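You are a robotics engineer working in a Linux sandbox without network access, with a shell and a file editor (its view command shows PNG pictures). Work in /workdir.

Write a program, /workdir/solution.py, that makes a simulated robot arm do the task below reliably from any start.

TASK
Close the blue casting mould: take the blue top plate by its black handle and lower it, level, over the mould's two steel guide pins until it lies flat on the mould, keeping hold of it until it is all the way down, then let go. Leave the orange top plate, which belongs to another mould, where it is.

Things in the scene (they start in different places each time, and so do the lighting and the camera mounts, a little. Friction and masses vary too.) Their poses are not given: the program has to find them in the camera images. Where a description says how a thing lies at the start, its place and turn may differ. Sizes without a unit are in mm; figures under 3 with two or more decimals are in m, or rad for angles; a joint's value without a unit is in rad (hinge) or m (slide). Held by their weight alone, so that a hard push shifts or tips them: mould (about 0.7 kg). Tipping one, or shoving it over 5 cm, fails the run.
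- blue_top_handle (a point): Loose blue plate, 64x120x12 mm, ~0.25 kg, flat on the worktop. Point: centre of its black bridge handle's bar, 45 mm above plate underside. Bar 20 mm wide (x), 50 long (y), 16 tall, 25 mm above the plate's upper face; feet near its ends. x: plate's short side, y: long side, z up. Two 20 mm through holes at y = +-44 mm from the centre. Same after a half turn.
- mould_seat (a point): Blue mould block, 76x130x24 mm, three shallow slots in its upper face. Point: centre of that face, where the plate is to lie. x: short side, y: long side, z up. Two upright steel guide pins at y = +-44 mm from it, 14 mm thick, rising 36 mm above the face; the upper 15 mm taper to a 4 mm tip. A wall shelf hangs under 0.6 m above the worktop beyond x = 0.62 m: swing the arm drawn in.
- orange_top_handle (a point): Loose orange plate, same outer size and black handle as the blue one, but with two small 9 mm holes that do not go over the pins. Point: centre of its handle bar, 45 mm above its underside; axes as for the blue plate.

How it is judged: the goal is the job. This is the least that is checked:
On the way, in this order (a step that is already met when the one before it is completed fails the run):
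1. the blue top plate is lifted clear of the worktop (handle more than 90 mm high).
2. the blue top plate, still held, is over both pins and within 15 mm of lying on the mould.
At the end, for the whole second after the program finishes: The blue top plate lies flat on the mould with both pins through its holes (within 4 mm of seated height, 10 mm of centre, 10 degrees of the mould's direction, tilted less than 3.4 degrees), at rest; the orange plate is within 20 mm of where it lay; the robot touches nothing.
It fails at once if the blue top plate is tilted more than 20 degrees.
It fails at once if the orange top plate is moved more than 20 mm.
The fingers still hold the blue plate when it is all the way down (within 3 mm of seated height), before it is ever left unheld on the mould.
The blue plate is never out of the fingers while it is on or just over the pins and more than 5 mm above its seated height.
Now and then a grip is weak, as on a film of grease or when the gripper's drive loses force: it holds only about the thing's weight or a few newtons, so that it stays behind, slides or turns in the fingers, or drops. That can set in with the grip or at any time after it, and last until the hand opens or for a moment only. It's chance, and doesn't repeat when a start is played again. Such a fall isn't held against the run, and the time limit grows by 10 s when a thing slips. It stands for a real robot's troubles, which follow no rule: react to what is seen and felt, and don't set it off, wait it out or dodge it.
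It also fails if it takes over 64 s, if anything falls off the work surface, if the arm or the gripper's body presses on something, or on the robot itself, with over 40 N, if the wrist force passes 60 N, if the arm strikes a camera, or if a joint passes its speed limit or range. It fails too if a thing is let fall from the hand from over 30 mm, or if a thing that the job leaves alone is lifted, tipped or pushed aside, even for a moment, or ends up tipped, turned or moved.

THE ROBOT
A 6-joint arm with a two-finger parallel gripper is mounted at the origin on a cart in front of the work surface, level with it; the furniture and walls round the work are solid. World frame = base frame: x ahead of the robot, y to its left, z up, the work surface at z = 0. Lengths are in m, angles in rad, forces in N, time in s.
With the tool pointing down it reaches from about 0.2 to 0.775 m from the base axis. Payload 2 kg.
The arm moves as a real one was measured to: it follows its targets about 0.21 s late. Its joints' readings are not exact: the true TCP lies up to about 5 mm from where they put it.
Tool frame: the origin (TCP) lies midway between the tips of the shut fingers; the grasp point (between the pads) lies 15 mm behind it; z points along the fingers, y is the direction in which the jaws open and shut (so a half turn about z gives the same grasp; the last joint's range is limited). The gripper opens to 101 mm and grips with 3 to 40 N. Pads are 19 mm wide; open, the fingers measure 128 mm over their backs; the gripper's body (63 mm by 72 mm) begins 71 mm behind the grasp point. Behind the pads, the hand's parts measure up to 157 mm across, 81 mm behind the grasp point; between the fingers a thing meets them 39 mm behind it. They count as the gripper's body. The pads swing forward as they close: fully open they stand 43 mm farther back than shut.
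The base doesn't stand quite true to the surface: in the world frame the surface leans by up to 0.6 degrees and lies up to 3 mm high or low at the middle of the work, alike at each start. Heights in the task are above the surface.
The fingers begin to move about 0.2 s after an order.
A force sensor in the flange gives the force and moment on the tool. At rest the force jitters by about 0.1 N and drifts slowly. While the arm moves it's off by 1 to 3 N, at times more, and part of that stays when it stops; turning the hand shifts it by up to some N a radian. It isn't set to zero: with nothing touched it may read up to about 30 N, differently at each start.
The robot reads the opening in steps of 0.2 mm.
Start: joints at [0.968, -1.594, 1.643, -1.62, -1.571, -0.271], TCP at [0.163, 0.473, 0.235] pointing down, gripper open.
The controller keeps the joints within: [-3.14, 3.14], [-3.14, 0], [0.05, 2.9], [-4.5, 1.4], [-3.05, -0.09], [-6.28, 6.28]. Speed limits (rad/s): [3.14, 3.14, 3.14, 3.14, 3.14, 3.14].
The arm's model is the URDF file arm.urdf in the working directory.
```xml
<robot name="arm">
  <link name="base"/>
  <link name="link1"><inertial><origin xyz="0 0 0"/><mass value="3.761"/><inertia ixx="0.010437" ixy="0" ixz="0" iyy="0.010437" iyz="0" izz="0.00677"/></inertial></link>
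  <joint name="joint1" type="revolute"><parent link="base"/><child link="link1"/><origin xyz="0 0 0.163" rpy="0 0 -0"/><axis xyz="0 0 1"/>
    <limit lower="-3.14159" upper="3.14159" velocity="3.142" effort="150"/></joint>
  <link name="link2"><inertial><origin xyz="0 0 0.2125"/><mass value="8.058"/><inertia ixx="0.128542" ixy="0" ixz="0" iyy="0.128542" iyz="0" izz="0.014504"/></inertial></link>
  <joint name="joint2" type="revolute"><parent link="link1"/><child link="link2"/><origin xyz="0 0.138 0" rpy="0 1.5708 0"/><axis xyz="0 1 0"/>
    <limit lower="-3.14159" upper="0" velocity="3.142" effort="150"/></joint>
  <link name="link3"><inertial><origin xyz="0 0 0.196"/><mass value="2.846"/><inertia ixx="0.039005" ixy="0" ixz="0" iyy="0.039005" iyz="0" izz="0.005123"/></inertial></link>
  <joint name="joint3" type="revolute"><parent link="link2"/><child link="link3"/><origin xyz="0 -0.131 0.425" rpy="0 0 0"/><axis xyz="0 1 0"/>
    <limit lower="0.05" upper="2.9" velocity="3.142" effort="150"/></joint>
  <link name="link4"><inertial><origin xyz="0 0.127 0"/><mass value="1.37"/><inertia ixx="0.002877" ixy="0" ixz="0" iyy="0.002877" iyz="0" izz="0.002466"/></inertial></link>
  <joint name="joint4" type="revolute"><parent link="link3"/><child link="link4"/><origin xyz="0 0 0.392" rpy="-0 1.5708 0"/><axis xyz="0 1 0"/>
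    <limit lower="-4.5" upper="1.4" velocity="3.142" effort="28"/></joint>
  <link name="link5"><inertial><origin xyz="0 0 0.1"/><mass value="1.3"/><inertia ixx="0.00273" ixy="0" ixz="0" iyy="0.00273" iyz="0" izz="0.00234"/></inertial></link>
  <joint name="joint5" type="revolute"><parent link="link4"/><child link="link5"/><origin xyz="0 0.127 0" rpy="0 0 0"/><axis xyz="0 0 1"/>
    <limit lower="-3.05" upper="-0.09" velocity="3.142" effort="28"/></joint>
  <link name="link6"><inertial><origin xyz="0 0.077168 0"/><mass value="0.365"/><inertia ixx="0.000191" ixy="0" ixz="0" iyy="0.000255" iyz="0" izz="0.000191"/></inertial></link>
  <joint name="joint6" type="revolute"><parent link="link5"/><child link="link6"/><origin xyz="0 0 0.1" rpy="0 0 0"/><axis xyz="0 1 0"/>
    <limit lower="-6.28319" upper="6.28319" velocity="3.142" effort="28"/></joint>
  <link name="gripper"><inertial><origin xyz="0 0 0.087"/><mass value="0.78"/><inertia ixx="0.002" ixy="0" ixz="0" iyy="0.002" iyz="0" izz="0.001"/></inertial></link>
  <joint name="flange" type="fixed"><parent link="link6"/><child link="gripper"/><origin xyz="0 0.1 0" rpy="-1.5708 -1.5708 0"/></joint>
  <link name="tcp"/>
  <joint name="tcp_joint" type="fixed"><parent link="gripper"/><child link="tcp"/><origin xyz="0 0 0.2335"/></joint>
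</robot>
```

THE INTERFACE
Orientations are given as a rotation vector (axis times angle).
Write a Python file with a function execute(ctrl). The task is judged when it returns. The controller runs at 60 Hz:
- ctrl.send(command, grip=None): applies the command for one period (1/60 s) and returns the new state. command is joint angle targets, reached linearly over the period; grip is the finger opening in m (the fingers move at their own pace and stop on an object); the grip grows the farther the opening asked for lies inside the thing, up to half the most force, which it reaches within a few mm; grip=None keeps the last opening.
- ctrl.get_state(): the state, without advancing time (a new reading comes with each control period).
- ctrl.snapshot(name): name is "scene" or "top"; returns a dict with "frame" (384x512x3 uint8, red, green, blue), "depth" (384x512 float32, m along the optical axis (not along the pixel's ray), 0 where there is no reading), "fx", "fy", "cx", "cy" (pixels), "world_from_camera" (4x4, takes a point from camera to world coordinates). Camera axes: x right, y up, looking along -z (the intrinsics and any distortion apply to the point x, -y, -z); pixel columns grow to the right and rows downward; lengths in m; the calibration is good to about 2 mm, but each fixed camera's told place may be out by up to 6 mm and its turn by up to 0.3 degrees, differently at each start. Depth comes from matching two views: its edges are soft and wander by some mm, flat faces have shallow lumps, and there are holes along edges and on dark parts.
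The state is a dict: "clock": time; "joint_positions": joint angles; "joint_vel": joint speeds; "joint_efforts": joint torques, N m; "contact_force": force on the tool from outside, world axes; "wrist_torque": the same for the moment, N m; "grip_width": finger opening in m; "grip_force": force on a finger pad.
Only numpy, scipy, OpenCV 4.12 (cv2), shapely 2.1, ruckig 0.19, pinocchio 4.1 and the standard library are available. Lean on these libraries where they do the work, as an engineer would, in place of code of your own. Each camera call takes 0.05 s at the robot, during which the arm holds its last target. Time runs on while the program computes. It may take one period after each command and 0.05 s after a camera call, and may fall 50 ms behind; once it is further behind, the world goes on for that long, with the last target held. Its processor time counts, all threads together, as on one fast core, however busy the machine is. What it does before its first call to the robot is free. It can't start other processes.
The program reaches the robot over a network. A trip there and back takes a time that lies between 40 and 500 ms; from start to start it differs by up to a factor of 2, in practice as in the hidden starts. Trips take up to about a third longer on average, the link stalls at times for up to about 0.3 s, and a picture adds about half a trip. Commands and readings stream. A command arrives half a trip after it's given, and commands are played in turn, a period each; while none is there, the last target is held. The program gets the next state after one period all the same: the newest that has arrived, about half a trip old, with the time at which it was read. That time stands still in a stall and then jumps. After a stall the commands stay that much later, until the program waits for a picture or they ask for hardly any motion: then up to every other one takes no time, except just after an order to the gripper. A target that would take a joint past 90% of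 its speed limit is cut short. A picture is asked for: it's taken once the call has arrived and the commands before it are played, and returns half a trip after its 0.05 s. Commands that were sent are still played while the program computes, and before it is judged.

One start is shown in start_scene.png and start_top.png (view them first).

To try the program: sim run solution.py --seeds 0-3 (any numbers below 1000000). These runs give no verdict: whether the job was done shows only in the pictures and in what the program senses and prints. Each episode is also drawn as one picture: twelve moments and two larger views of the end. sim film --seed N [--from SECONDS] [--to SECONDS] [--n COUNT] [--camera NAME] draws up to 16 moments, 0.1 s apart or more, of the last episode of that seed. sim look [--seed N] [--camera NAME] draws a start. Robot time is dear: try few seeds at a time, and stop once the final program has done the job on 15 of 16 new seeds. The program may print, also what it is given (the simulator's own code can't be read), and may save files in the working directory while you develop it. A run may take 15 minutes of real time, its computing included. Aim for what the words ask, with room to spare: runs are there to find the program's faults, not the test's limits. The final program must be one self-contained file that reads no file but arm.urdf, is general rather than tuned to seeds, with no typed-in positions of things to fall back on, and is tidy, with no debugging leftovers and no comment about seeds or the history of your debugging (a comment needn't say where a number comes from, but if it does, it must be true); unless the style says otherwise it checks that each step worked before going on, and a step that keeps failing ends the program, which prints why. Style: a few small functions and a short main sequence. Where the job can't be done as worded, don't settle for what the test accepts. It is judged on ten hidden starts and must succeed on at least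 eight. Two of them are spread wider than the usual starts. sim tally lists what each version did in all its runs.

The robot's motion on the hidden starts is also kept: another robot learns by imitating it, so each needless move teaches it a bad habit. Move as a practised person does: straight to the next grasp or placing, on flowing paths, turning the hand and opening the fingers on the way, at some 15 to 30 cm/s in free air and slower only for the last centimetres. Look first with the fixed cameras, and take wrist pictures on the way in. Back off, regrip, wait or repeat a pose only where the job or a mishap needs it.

View /workdir/start_scene.png

View /workdir/start_top.png

```bash
cd /workdir; ls -la; sim --help; sim run --help; nproc; python3 -V
```

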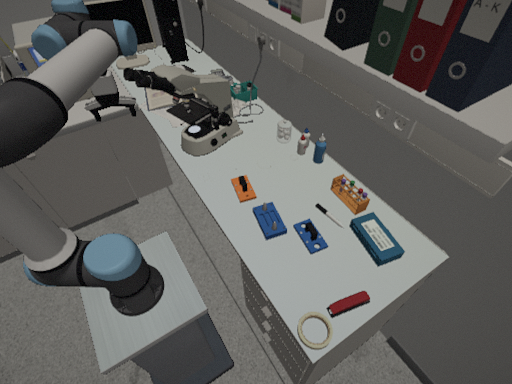

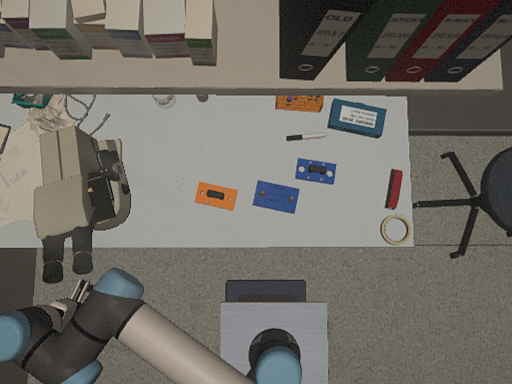

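```text
total 660
drwxr-xr-x  3 agent agent   4096 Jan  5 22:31 .
drwxr-xr-x 23 root  root    4096 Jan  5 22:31 ..
-rw-r--r--  1 agent agent   2854 Jan  1  1970 arm.urdf
drwxr-xr-x  2 agent agent   4096 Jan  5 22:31 pics
-rw-r--r--  1 agent agent 314137 Jan  1  1970 start_scene.png
-rw-r--r--  1 agent agent 343112 Jan  1  1970 start_top.png
usage: sim [-h] {run,look,film,tally} ...

positional arguments:
  {run,look,film,tally}

options:
  -h, --help            show this help message and exit
usage: sim run [-h] [--seeds SEEDS] [--film] program

positional arguments:
  program

options:
  -h, --help     show this help message and exit
  --seeds SEEDS
  --film
4
Python 3.13.15
```

```bash
cd /workdir; ls pics; sim look --help; sim film --help; mkdir -p data; cat > cap.py <<'E'
import numpy as np, pickle, time, os
def execute(ctrl):
    s=ctrl.get_state(); print(s)
    out={'s':s,'top':[],'scene':[]}
    for i in range(3):
        for n in('top','scene'):
            out[n].append(ctrl.snapshot(n)); print(ctrl.get_state()['clock'])
    for n in('top','scene'):
        print({k:v for k,v in out[n][0].items() if k not in('frame','depth')})
    k=len(os.listdir('data'))
    pickle.dump(out,open('data/c_%d.pkl'%int(abs(s['contact_force'][0])*1e5),'wb'))
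E
sim run cap.py --seeds 0-5; ls data pics
```

```text
usage: sim look [-h] [--seed SEED] [--camera CAMERA]

options:
  -h, --help       show this help message and exit
  --seed SEED
  --camera CAMERA
usage: sim film [-h] [--seed SEED] [--from START] [--to STOP] [--n N]
                [--camera CAMERA]

options:
  -h, --help       show this help message and exit
  --seed SEED
  --from START
  --to STOP
  --n N
  --camera CAMERA
seed 0: ran (2.71 s)
  peaks (forces smoothed over 0.04 s; joint_speed as a share of its limit): {'wrist_N': 0.04, 'joint_speed': 0.0}
  printed:
    {'clock': 0.0, 'joint_positions': array([ 0.967692, -1.5939  ,  1.643412, -1.6203  , -1.5708  , -0.271308]), 'joint_vel': array([ 0.00136814, -0.00072903, -0.00275115, -0.00117543, -0.00260407,
           -0.00039718]), 'joint_efforts': array([ 1.13669010e-01, -2.14487633e+01, -2.24951293e+01, -2.40136747e+00,
            3.46592891e-03,  4.88320756e-03]), 'contact_force': array([  8.90280702,  17.26652565, -28.93133816]), 'wrist_torque': array([ 0.4351074 , -0.53552151, -0.18474945]), 'grip_force': 0.0, 'grip_width': 0.10080000000000001}
    0.175
    0.3917
    0.6333
    0.8583
    1.0917
    1.3333
    {'fx': 447.9499631897147, 'fy': 447.9499631897147, 'cx': 258.7617903211887, 'cy': 186.11666963632433, 'world_from_camera': array([[ 0.00264423,  0.99329358, -0.11558924,  0.32958166],
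           [-0.99998314,  0.003224  ,  0.00482913,  0.0823695 ],
           [ 0.0051694 ,  0.11557452,  0.99328536,  1.37461224],
           [ 0.        ,  0.        ,  0.        ,  1.        ]])}
    {'fx': 297.5659549445805, 'fy': 297.5659549445805, 'cx': 256.7600427896585, 'cy': 193.1221206998836, 'world_from_camera': array([[ 0.83598946,  0.42756236, -0.34396519,  0.11127299],
           [-0.54846689,  0.63106984, -0.54857537, -0.49920781],
           [-0.01748412,  0.64725675,  0.76207153,  0.82658521],
           [ 0.        ,  0.        ,  0.        ,  1.        ]])}
seed 1: ran (2.61 s)
  peaks (forces smoothed over 0.04 s; joint_speed as a share of its limit): {'wrist_N': 0.04, 'joint_speed': 0.0}
  printed:
    {'clock': 0.0, 'joint_positions': array([ 0.967704, -1.5939  ,  1.6434  , -1.6203  , -1.5708  , -0.271296]), 'joint_vel': array([-0.00060402,  0.00066121, -0.00233052, -0.00010718,  0.00288385,
            0.00209124]), 'joint_efforts': array([ 1.16315212e-01, -2.14647649e+01, -2.24890897e+01, -2.39955528e+00,
            1.69503863e-02,  1.13656792e-02]), 'contact_force': array([  2.61418552, -16.3499342 ,  -7.45734869]), 'wrist_torque': array([-0.17704237,  0.06487051, -0.19071207]), 'grip_force': 0.0, 'grip_width': 0.10080000000000001}
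    0.15
    0.375
    0.5917
    0.7917
    1.0417
    1.2583
    {'fx': 447.9499631897147, 'fy': 447.9499631897147, 'cx': 258.7617903211887, 'cy': 186.11666963632433, 'world_from_camera': array([[-0.01927542,  0.99565522, -0.09109958,  0.32937576],
           [-0.99978107, -0.01845274,  0.00986429,  0.07166412],
           [ 0.0081404 ,  0.09126977,  0.99579293,  1.37016304],
           [ 0.        ,  0.        ,  0.        ,  1.        ]])}
    {'fx': 297.5659549445805, 'fy': 297.5659549445805, 'cx': 256.7600427896585, 'cy': 193.1221206998836, 'world_from_camera': array([[ 0.83621926,  0.41306328, -0.36071605,  0.1274334 ],
           [-0.54838703,  0.63344923, -0.54590635, -0.48081413],
           [ 0.00300144,  0.65430941,  0.75622099,  0.82925817],
           [ 0.        ,  0.        ,  0.        ,  1.        ]])}
seed 2: ran (3.27 s)
  peaks (forces smoothed over 0.04 s; joint_speed as a share of its limit): {'wrist_N': 0.04, 'joint_speed': 0.0}
  printed:
    {'clock': 0.0, 'joint_positions': array([ 0.967704, -1.5939  ,  1.6434  , -1.6203  , -1.5708  , -0.271296]), 'joint_vel': array([-0.00095966, -0.00111938,  0.0019184 ,  0.00104049,  0.00150197,
           -0.0024942 ]), 'joint_efforts': array([ 1.13712847e-01, -2.14755213e+01, -2.24956062e+01, -2.40161074e+00,
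            4.57318375e-03, -8.78791279e-03]), 'contact_force': array([ -0.66425116,  -6.32139755, -24.79861928]), 'wrist_torque': array([ 0.20876524,  0.34143221, -0.09129232]), 'grip_force': 0.0, 'grip_width': 0.10080000000000001}
    0.275
    0.5833
    0.8833
    1.2333
    1.55
    1.8833
    {'fx': 447.9499631897147, 'fy': 447.9499631897147, 'cx': 258.7617903211887, 'cy': 186.11666963632433, 'world_from_camera': array([[-2.92850658e-02,  9.93249101e-01, -1.12243519e-01,
             3.15532246e-01],
           [-9.99567046e-01, -2.94195430e-02,  4.58396674e-04,
             6.42350532e-02],
           [-2.84685095e-03,  1.12208347e-01,  9.93680624e-01,
             1.39900160e+00],
           [ 0.00000000e+00,  0.00000000e+00,  0.00000000e+00,
             1.00000000e+00]])}
    {'fx': 297.5659549445805, 'fy': 297.5659549445805, 'cx': 256.7600427896585, 'cy': 193.1221206998836, 'world_from_camera': array([[ 0.84255516,  0.40729136, -0.35244086,  0.10657369],
           [-0.53855451,  0.64646388, -0.54041048, -0.49947937],
           [ 0.00773576,  0.64513425,  0.76403007,  0.83515959],
           [ 0.        ,  0.        ,  0.        ,  1.        ]])}
seed 3: ran (2.79 s)
  peaks (forces smoothed over 0.04 s; joint_speed as a share of its limit): {'wrist_N': 0.04, 'joint_speed': 0.0}
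  printed:
    {'clock': 0.0, 'joint_positions': array([ 0.967704, -1.5939  ,  1.6434  , -1.6203  , -1.570788, -0.271296]), 'joint_vel': array([-0.00142933,  0.0015834 ,  0.00041693,  0.00160819, -0.00078949,
           -0.00182448]), 'joint_efforts': array([ 1.03499584e-01, -2.14935932e+01, -2.24983553e+01, -2.38792050e+00,
            1.03315126e-02, -1.74782471e-03]), 'contact_force': array([ 8.1162252 , -0.08974521,  0.64640309]), 'wrist_torque': array([-0.00381331, -0.10576033, -0.05168126]), 'grip_force': 0.0, 'grip_width': 0.10080000000000001}
    0.1833
    0.4417
    0.6833
    0.9167
    1.1833
    1.4333
    {'fx': 447.9499631897147, 'fy': 447.9499631897147, 'cx': 258.7617903211887, 'cy': 186.11666963632433, 'world_from_camera': array([[-1.24607310e-02,  9.95044360e-01, -9.86481168e-02,
             3.30802767e-01],
           [-9.99922219e-01, -1.24527644e-02,  6.96503486e-04,
             6.37922120e-02],
           [-5.35389893e-04,  9.86491227e-02,  9.95122135e-01,
             1.39398100e+00],
           [ 0.00000000e+00,  0.00000000e+00,  0.00000000e+00,
             1.00000000e+00]])}
    {'fx': 297.5659549445805, 'fy': 297.5659549445805, 'cx': 256.7600427896585, 'cy': 193.1221206998836, 'world_from_camera': array([[ 0.86303445,  0.36894684, -0.34503591,  0.11610961],
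           [-0.50458841,  0.6617043 , -0.55456104, -0.48778913],
           [ 0.0237082 ,  0.6527064 ,  0.75723991,  0.83942312],
           [ 0.        ,  0.        ,  0.        ,  1.        ]])}
seed 4: ran (3.15 s)
  peaks (forces smoothed over 0.04 s; joint_speed as a share of its limit): {'wrist_N': 0.04, 'joint_speed': 0.0}
  printed:
    {'clock': 0.0, 'joint_positions': array([ 0.967704, -1.5939  ,  1.6434  , -1.6203  , -1.5708  , -0.271296]), 'joint_vel': array([-0.00036967,  0.0008338 , -0.00070636, -0.00126149, -0.00154239,
            0.00028121]), 'joint_efforts': array([ 1.11584739e-01, -2.14849893e+01, -2.24984099e+01, -2.39677161e+00,
           -6.33985453e-03, -6.67548405e-03]), 'contact_force': array([-20.13468863,  -1.632072  ,  -6.12030386]), 'wrist_torque': array([ 0.02048374,  0.62904711, -0.22042287]), 'grip_force': 0.0, 'grip_width': 0.10080000000000001}
    0.225
    0.525
    0.7833
    1.1333
    1.4417
    1.7667
    {'fx': 447.9499631897147, 'fy': 447.9499631897147, 'cx': 258.7617903211887, 'cy': 186.11666963632433, 'world_from_camera': array([[-0.03231081,  0.9923983 , -0.11875025,  0.33127397],
           [-0.99945224, -0.03123032,  0.01094899,  0.07085053],
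           [ 0.00715715,  0.11903898,  0.99286379,  1.36669979],
           [ 0.        ,  0.        ,  0.        ,  1.        ]])}
    {'fx': 297.5659549445805, 'fy': 297.5659549445805, 'cx': 256.7600427896585, 'cy': 193.1221206998836, 'world_from_camera': array([[ 0.83701805,  0.42214773, -0.34812652,  0.12202856],
           [-0.54712446,  0.65437312, -0.52196805, -0.47628974],
           [ 0.007457  ,  0.62736522,  0.77868946,  0.8506244 ],
           [ 0.        ,  0.        ,  0.        ,  1.        ]])}
seed 5: ran (3.36 s)
  peaks (forces smoothed over 0.04 s; joint_speed as a share of its limit): {'wrist_N': 0.04, 'joint_speed': 0.0}
  printed:
    {'clock': 0.0, 'joint_positions': array([ 0.967704, -1.5939  ,  1.6434  , -1.620312, -1.5708  , -0.271308]), 'joint_vel': array([ 0.00071697,  0.00316832, -0.00128556, -0.00253392,  0.00065287,
           -0.00044202]), 'joint_efforts': array([ 1.12791763e-01, -2.15073543e+01, -2.25106323e+01, -2.39114727e+00,
           -9.61499974e-03,  5.68323727e-03]), 'contact_force': array([  4.01576029, -20.33239667,  -3.95224232]), 'wrist_torque': array([-1.21058399, -0.40475558,  0.84280321]), 'grip_force': 0.0, 'grip_width': 0.10080000000000001}
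    0.4417
    0.7333
    1.025
    1.35
    1.6667
    1.9833
    {'fx': 447.9499631897147, 'fy': 447.9499631897147, 'cx': 258.7617903211887, 'cy': 186.11666963632433, 'world_from_camera': array([[-0.0202343 ,  0.99196055, -0.12491934,  0.30453678],
           [-0.99978342, -0.01946729,  0.00735782,  0.07051992],
           [ 0.00486683,  0.12504116,  0.99213962,  1.39799365],
           [ 0.        ,  0.        ,  0.        ,  1.        ]])}
    {'fx': 297.5659549445805, 'fy': 297.5659549445805, 'cx': 256.7600427896585, 'cy': 193.1221206998836, 'world_from_camera': array([[ 0.82207453,  0.42852426, -0.37491388,  0.11627411],
           [-0.56936208,  0.61347802, -0.54723993, -0.47116771],
           [-0.00450416,  0.66333376,  0.74831012,  0.82899916],
           [ 0.        ,  0.        ,  0.        ,  1.        ]])}
6 run
data:
c_2013468.pkl
c_261418.pkl
c_401576.pkl
c_66425.pkl
c_811622.pkl
c_890280.pkl

pics:
```

```bash
cd /workdir; cd data; mv c_890280.pkl s0.pkl; mv c_261418.pkl s1.pkl; mv c_66425.pkl s2.pkl; mv c_811622.pkl s3.pkl; mv c_2013468.pkl s4.pkl; mv c_401576.pkl s5.pkl; cd ..; ls . pics
cat > v.py <<'E'
import pickle,numpy as np,cv2
D=[pickle.load(open(f'data/s{i}.pkl','rb')) for i in range(6)]
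for n in('top','scene'):
    im=np.vstack([np.hstack([d[n][0]['frame'] for d in D[k:k+3]]) for k in(0,3)])
    cv2.imwrite(f'{n}_all.png',im[...,::-1])
d=D[0]
rows=[]
for n,(x,y) in(('top',(185,130)),('scene',(200,160))):
    s=d[n][0]; f=s['frame'][y:y+100,x:x+160]
    v,u=np.mgrid[:384,:512]; z=s['depth']
    P=np.stack([(u-s['cx'])/s['fx']*z,-(v-s['cy'])/s['fy']*z,-z],-1)@s['world_from_camera'][:3,:3].T+s['world_from_camera'][:3,3]
    h=cv2.applyColorMap(np.clip((P[...,2]+.015)/.08*255,0,255).astype('u1'),cv2.COLORMAP_JET); h[z==0]=0
    rows.append(np.hstack([f[...,::-1],h[y:y+100,x:x+160]]))
    print(np.std(d[n][0]['frame'].astype(float)-d[n][1]['frame']), np.median(abs(d[n][0]['depth']-d[n][1]['depth'])))
cv2.imwrite('z.png',cv2.resize(np.vstack(rows),None,fx=5,fy=5,interpolation=cv2.INTER_NEAREST))
E
python3 v.py; python3 -c "import matplotlib"
```

View /workdir/top_all.png

View /workdir/scene_all.png

View /workdir/z.png

```text
.:
arm.urdf
cap.py
data
pics
start_scene.png
start_top.png

pics:
3.841731141265042 0.002912879
1.9750564493093912 0.0022143126
Traceback (most recent call last):
  File "<string>", line 1, in <module>
    import matplotlib
ModuleNotFoundError: No module named 'matplotlib'
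```

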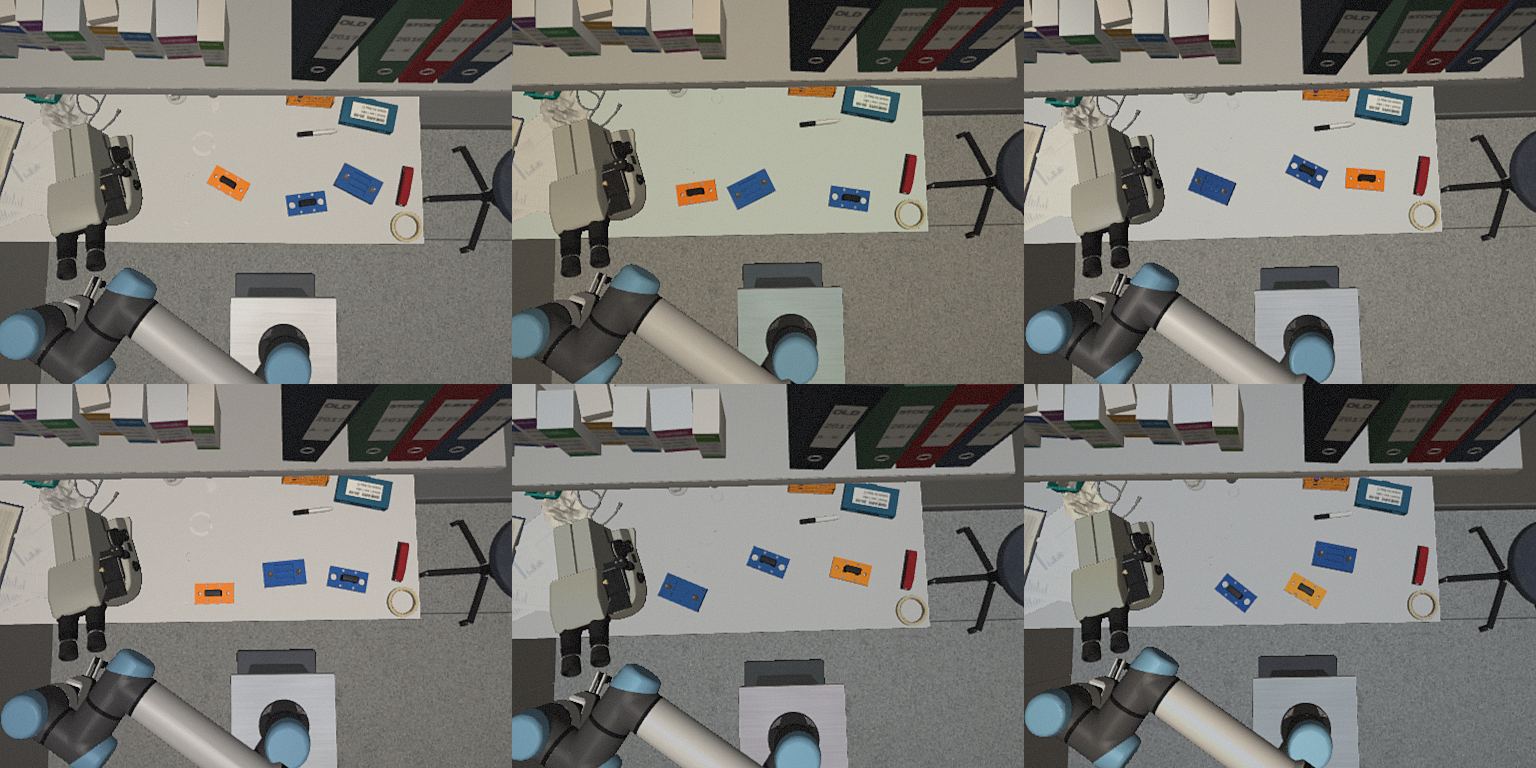

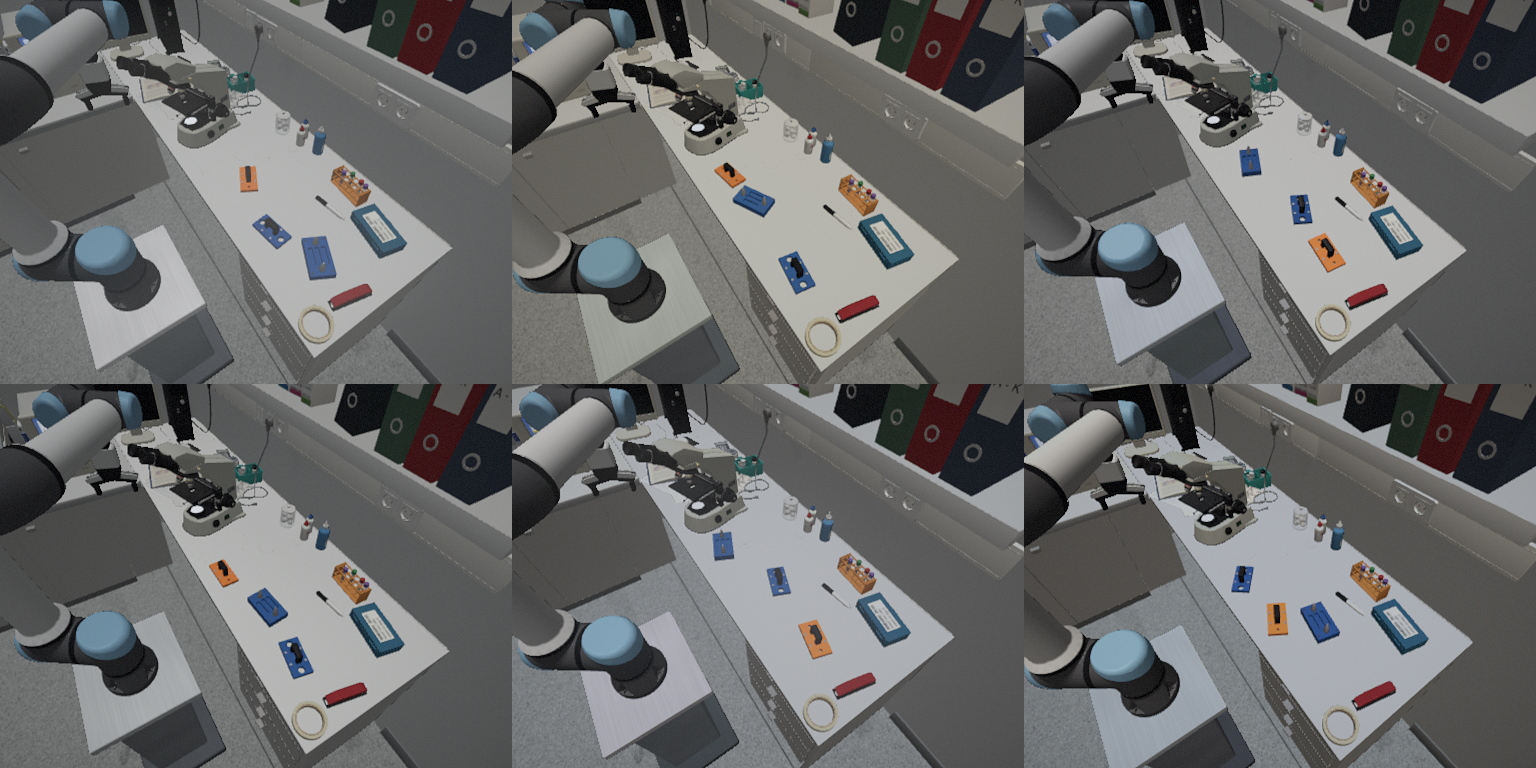

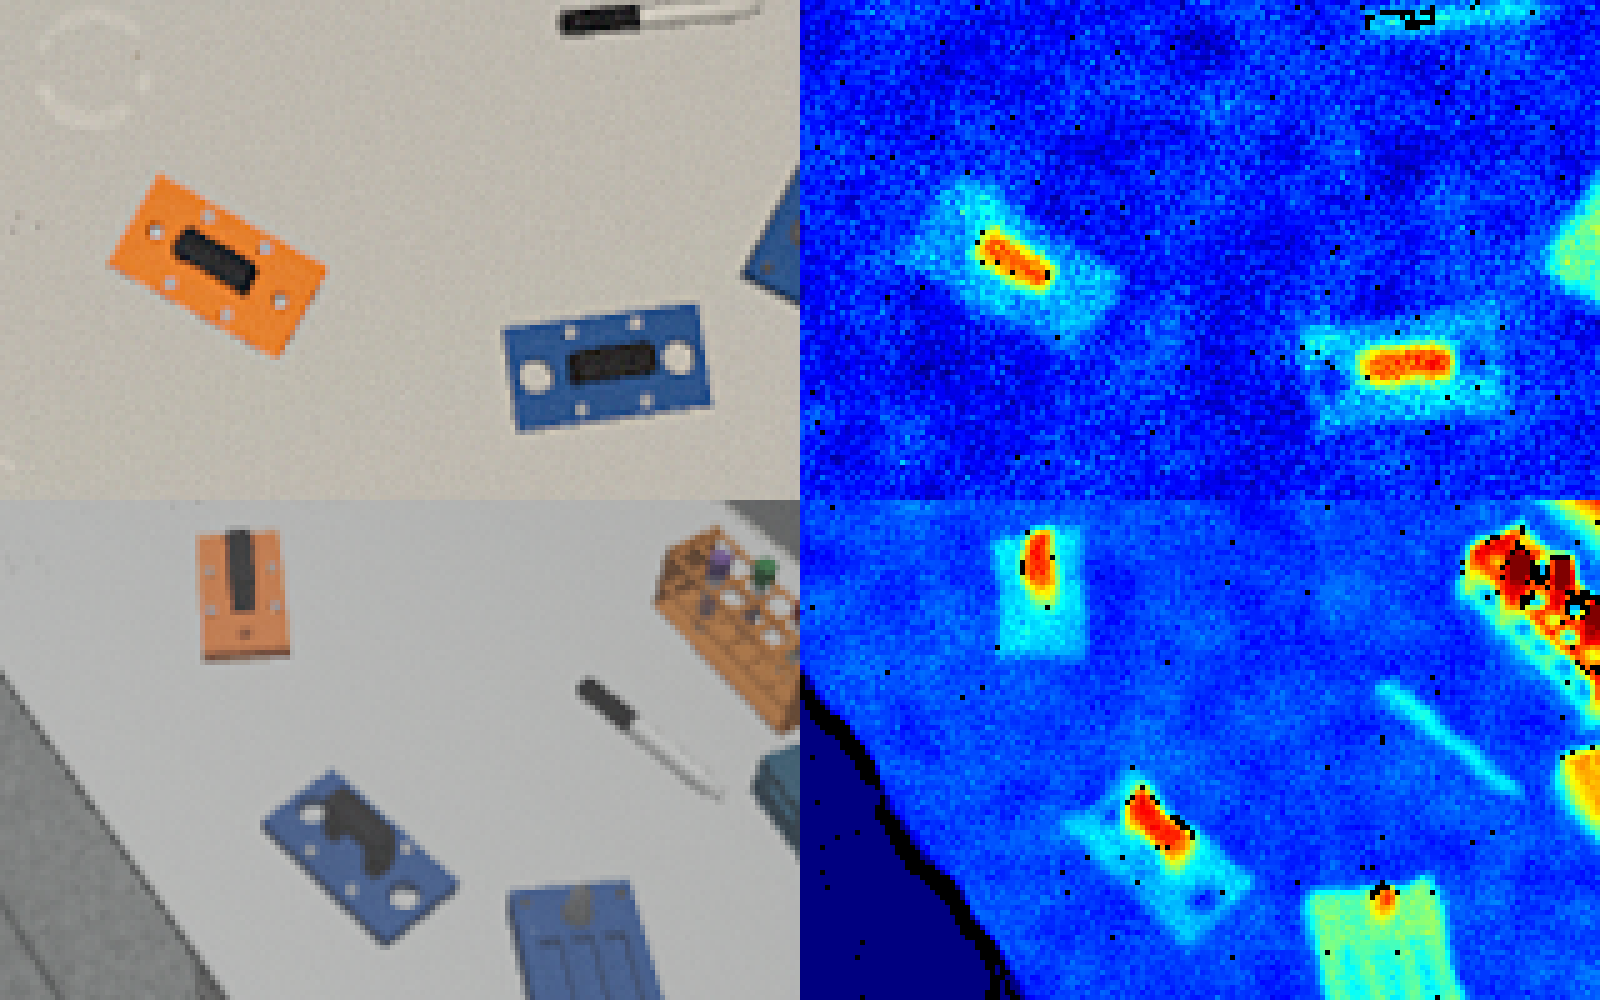

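```bash
cd /workdir; cat > v2.py <<'E'
import pickle,numpy as np,cv2
np.set_printoptions(precision=4,suppress=True,linewidth=200)
D=[pickle.load(open(f'data/s{i}.pkl','rb')) for i in range(6)]
def cloud(s):
    v,u=np.mgrid[:384,:512]; z=s['depth']
    return np.stack([(u-s['cx'])/s['fx']*z,-(v-s['cy'])/s['fy']*z,-z],-1)@s['world_from_camera'][:3,:3].T+s['world_from_camera'][:3,3]
H=np.full((25,30),-1.)
for n in('top','scene'):
    s=D[0][n][0];P=cloud(s)[s['depth']>0]
    i=(P[:,0]/.04).astype(int);j=((P[:,1]+.44)/.04).astype(int);k=(P[:,0]>0)&(i<25)&(P[:,1]>-.44)&(j<30)
    np.maximum.at(H,(i[k],j[k]),P[k,2])
print('    ',' '.join('%3d'%(j*4-44) for j in range(30)))
for i in range(25):print('%3d:'%(i*4),' '.join('%3d'%(h*100) if h>-.05 else '  .' for h in H[i]))
for d in D:
  for n in('top','scene'):
    for s in d[n][:2]:
        P=cloud(s);k=(s['depth']>0)&(abs(P[...,2])<.02)&(P[...,0]>.35)&(P[...,0]<.7)&(abs(P[...,1])<.35)
        hsv=cv2.cvtColor(s['frame'],cv2.COLOR_RGB2HSV)
        k&=(hsv[...,1]<50)&(hsv[...,2]>100)
        Q=P[k];A=np.c_[Q[:,0]-.47,Q[:,1],np.ones(len(Q))];c=np.linalg.lstsq(A,Q[:,2])[0];print(n,c,np.std(A@c-Q[:,2]).round(4),end=' | ')
    m=cv2.inRange(hsv,(95,80,30),(125,255,255))&((abs(P[...,2])<.1)&(P[...,0]>.3)).astype('u1')
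    N,L,st,_=cv2.connectedComponentsWithStats(m);print()
    for i in range(1,N):
        if st[i,4]>100:print('     ',st[i,4],np.median(P[L==i],0),np.percentile(hsv[L==i],[10,50,90],axis=0).T.ravel())
E
python3 v2.py
```

```text
     -44 -40 -36 -32 -28 -24 -20 -16 -12  -8  -4   0   4   8  12  16  20  24  28  32  36  40  44  48  52  56  60  64  68  72
  0:   .   .   .   .   .   .   0   0   0  22  62  63  63  62  23  59  57  31  41   .   .  35   .   .   .   .   .   .  50  49
  4:   .   .   .   .   .   .  -3   0   0  18  61  63  63  62  62  60  59   .  57  60  59  58  57  55  55  54   .   .  52  26
  8:   .   .   .   .   .   .  -4   0   0   0   0   0  61  62  62  61  61  58  58  61  61  60  59  58  32  55  54   .   .  18
 12:   .   .   .   .   .   .   .   0   0   0   0   0   0  59  61  61  61  61  60  61  61  61  62  62  33   .  38  34  29   3
 16:   .   .   .   .   .   .   .   .   .   .   .   .   .   .   .  60  61  61  61  61  60  61  62  62  57  49  -3  21  19  17
 20:   .   .   .   .   .   .   .   .   .   .   .   .   .   .   .   .  59  60  61  60  59  58  62  58  34  37  37  36   .  26
 24:   .   .   .   .   .   .   .   .   .   .   .   .   .   .   .   .   .  60  60  60  50  40  40  40  44  54  53  51  51  50
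 28:   0   2   2   0   0   0   0   0   0   0   0   0   0   0   0   0   0   0   0   0   0  40  55  39  46  35  35   0  31   0
 32:   1   2   2   1   0   0   0   0   0   0   0   0   0   0   0   0   0   0   0   0   0  38  38  37  37  35  41  49   2   0
 36:   2   2   2   1   0   0   0   0   0   1   1   0   0   0   0   0   1   0   0   0   0  36  36  36  36  35  33  31   9   7
 40:   1   3   3   0   2   0   0   1   5   5   3   0   0   0   1   0   0   0   0   0   0  34  36  36  35  34  30   3   2  11
 44:   0   4   4   2   5   2   2   1   4   4   2   0   0   1   5   4   1   0   0   0   0   5  34  34  33  33  24  29   7   2
 48:   0   4   4   2   4   2   5   2   0   0   0   0   0   1   5   5   3   0   0   0   0  19  32  31  29  28   .   .   5  25
 52:   0   4   1   0   2   2   4   0   0   0   0   0   0   0   0   2   2   0   0   0   0   0  19  28  27  27  23  10   2   0
 56:   0  54  55  52   0   0   1  54   0  54   0   0   1   0   0   0   0   0   0   0   0   0  13  26  26  26  24  10   4   0
 60:  56  56  68  76  83  85  85  85  85  85  85  68  56  56  56  56  56  56  56  56  56  56  56  56  56  55  49   .   4   1
 64:  55  61  65  49  49  49  49  50  81  63  81  69  57  56  67  67  65  67  67  65  68  68  67  56  61  56  12  10   4   1
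 68:  25  56  61  21   5   4   5   0  58  61  74  71  56  56  67  67  66  67  68  68  68  68  68  67  64  30  21  29   6   2
 72:   4  44  58   4   5   8   5   7   7   8   7  66  56  56  67  67  65  67  67  10   6   0   0  43   5   5  16  10   8  16
 76:   1   3  41  39   2   3   3   8   7   8   6  60  56  56  57   4   8   7   8   9   8   4   1   3   4   3   2   2   8   8
 80:   0  40  39  39  39  37  39  38  38  38  38  38  39  38  38   9  38  38  37  37  38   4  38  38  38  38  37  36  37   7
 84:  35  38  36  37  37  36  37  36  36  36  36  36  36  36  36  36  36  36  36  36  36  36  36  36  36  36  36  35  36  36
 88:   .   .   .   .   .   .   .   .   .   .   .   .   .   .   .   .   .   .   .   .   .   .   .   .   .   .   .   .   .   .
 92:   .   .   .   .   .   .   .   .   .   .   .   .   .   .   .   .   .   .   .   .   .   .   .   .   .   .   .   .   .   .
 96:   .   .   .   .   .   .   .   .   .   .   .   .   .   .   .   .   .   .   .   .   .   .   .   .   .   .   .   .   .   .
top [ 0.0023 -0.0042 -0.0025] 0.0038 | top [ 0.0025 -0.0047 -0.0022] 0.0039 | 
      923 [ 0.693  -0.2623  0.0386] [ 98.  99. 101. 134. 150. 177.  68. 101. 112.]
      997 [ 0.4972 -0.2274  0.02  ] [107.  108.  109.  154.6 168.  183.  114.  135.  140. ]
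      600 [ 0.4339 -0.0681  0.0099] [107.  108.  109.  124.9 171.  192.  123.  138.  144. ]
scene [ 0.0004 -0.001   0.0005] 0.0028 | scene [ 0.0004 -0.001   0.0005] 0.0028 | 
      183 [0.7958 0.1306 0.065 ] [104. 105. 106.  90.  99. 116.  89.  92. 131.]
      755 [ 0.6891 -0.2766  0.0408] [101.  102.  103.   91.4 106.  117.   99.4 113.  116. ]
      403 [ 0.4226 -0.0847  0.0104] [109.  110.  110.   97.2 117.  121.  114.  140.  144. ]
      924 [ 0.4891 -0.2323  0.0222] [109. 110. 110. 102. 119. 124. 117. 141. 145.]
top [ 0.0002 -0.0002 -0.0018] 0.0039 | top [-0.0002  0.0009 -0.0015] 0.0039 | 
      872 [ 0.6855 -0.2562  0.0369] [ 96.   98.   99.  133.  150.  180.   62.2  94.  100. ]
      980 [0.446  0.1186 0.0195] [106.  107.  108.  152.  170.  185.1 117.  131.  137. ]
      581 [ 0.4102 -0.177   0.0104] [106. 107. 108. 152. 174. 194. 114. 129. 135.]
scene [ 0.0061  0.0003 -0.0054] 0.0026 | scene [ 0.0048  0.0004 -0.0054] 0.0026 | 
      171 [0.8002 0.1353 0.0561] [101. 102. 103. 120. 129. 141.  76.  87. 131.]
      638 [0.4507 0.1087 0.0154] [107.  107.  108.  133.7 155.  167.3  76.  128.  136. ]
      1014 [ 0.6845 -0.2756  0.0342] [ 98.  99. 100. 128. 138. 153.  53. 102. 109.]
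      601 [ 0.4125 -0.198   0.006 ] [107. 107. 108. 129. 156. 168.  96. 129. 133.]
top [ 0.0049 -0.0018  0.0032] 0.0038 | top [ 0.006  -0.0021  0.0033] 0.0038 | 
      880 [ 0.6936 -0.2608  0.0442] [ 98.   99.  101.  135.9 153.  179.   68.9 100.  109. ]
      553 [ 0.5137 -0.0095  0.0139] [108.  109.  110.  138.4 176.  199.  106.  122.  129. ]
      932 [0.4777 0.283  0.0224] [108. 109. 110. 155. 173. 189. 110. 122. 128.]
scene [ 0.004   0.0002 -0.0042] 0.0027 | scene [ 0.0048  0.0005 -0.0042] 0.0027 | 
      176 [0.7952 0.1389 0.0609] [103.  104.  105.  127.  137.  151.5  73.   83.  124. ]
      437 [0.4676 0.2814 0.0165] [108.  109.  110.  134.  166.  178.   64.6 126.  134. ]
      384 [ 0.5037 -0.0193  0.0075] [108.  109.  110.  123.3 167.  180.   78.  128.  134. ]
      976 [ 0.6791 -0.2713  0.0353] [100. 101. 102. 134. 145. 160.  56. 107. 114.]
top [ 0.0016 -0.0079  0.0074] 0.0036 | top [ 0.0012 -0.0065  0.0075] 0.0037 | 
      840 [ 0.6855 -0.2696  0.0478] [ 99.  100.  101.  136.  153.  180.   64.9 103.  113. ]
      961 [ 0.4568 -0.0146  0.029 ] [108. 108. 109. 151. 175. 191. 131. 148. 155.]
      586 [ 0.4325 -0.2078  0.0201] [107.  108.  110.  139.  176.  195.  124.5 144.  151. ]
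scene [ 0.0054 -0.0076 -0.0044] 0.0028 | scene [ 0.0075 -0.008  -0.0043] 0.0028 | 
      187 [0.7958 0.1312 0.0624] [103. 104. 105. 126. 138. 148.  72.  78. 131.]
      738 [ 0.4519 -0.0154  0.0175] [108. 108. 109. 140. 164. 177.  70. 127. 134.]
      1030 [ 0.682  -0.2761  0.0386] [100.  101.  102.  134.  144.  159.1  54.9 104.  109. ]
      586 [ 0.4294 -0.2178  0.0083] [108. 108. 109. 130. 164. 177.  95. 130. 134.]
top [ 0.0044 -0.0031 -0.0034] 0.0038 | top [ 0.0031 -0.0034 -0.0033] 0.0038 | 
      883 [ 0.682  -0.2597  0.0371] [ 99. 101. 102. 141. 160. 188.  64.  97. 103.]
      578 [0.5165 0.0641 0.0088] [106.  107.  109.  135.7 178.  197.  112.  126.  132. ]
      989 [0.4351 0.3256 0.0152] [106.  107.  108.  159.8 175.  190.2 114.  125.  130. ]
scene [ 0.0014 -0.006  -0.0024] 0.0028 | scene [ 0.0013 -0.0061 -0.0025] 0.0029 | 
      175 [0.7911 0.131  0.0651] [103.  105.  106.   87.4  96.  118.   82.   88.  147.6]
      442 [0.4294 0.3114 0.0174] [108.  109.  110.   91.  133.  140.   83.2 140.  144. ]
      326 [0.5127 0.0469 0.0096] [109.  109.  110.   99.  127.  134.5 118.  143.  147. ]
      920 [ 0.6799 -0.2831  0.0388] [102. 103. 103.  88. 122. 134.  70. 114. 118.]
top [ 0.0016 -0.0033 -0.0006] 0.0039 | top [ 0.0015 -0.0039 -0.0007] 0.0039 | 
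      916 [ 0.6914 -0.2567  0.039 ] [100. 101. 102. 143. 162. 188.  67.  98. 104.]
      937 [ 0.5181 -0.1007  0.0182] [108. 109. 110. 162. 180. 198. 106. 126. 132.]
      589 [0.4102 0.2064 0.0102] [108.  109.  110.  127.8 182.  201.  113.8 129.  135. ]
scene [ 0.0025 -0.0063  0.0024] 0.0025 | scene [ 0.0026 -0.006   0.0024] 0.0025 | 
      182 [0.7901 0.1289 0.0652] [102.  103.  104.  122.2 133.  147.   65.   78.  146.9]
      338 [0.3973 0.1897 0.0137] [109.  109.  111.  122.  171.  184.3  76.  140.  146. ]
      1083 [ 0.6779 -0.2765  0.043 ] [100.  102.  103.  131.2 151.  164.   52.  110.  115. ]
      844 [ 0.5109 -0.1082  0.0232] [109.  109.  110.  145.6 171.  180.   75.  137.  142. ]
```

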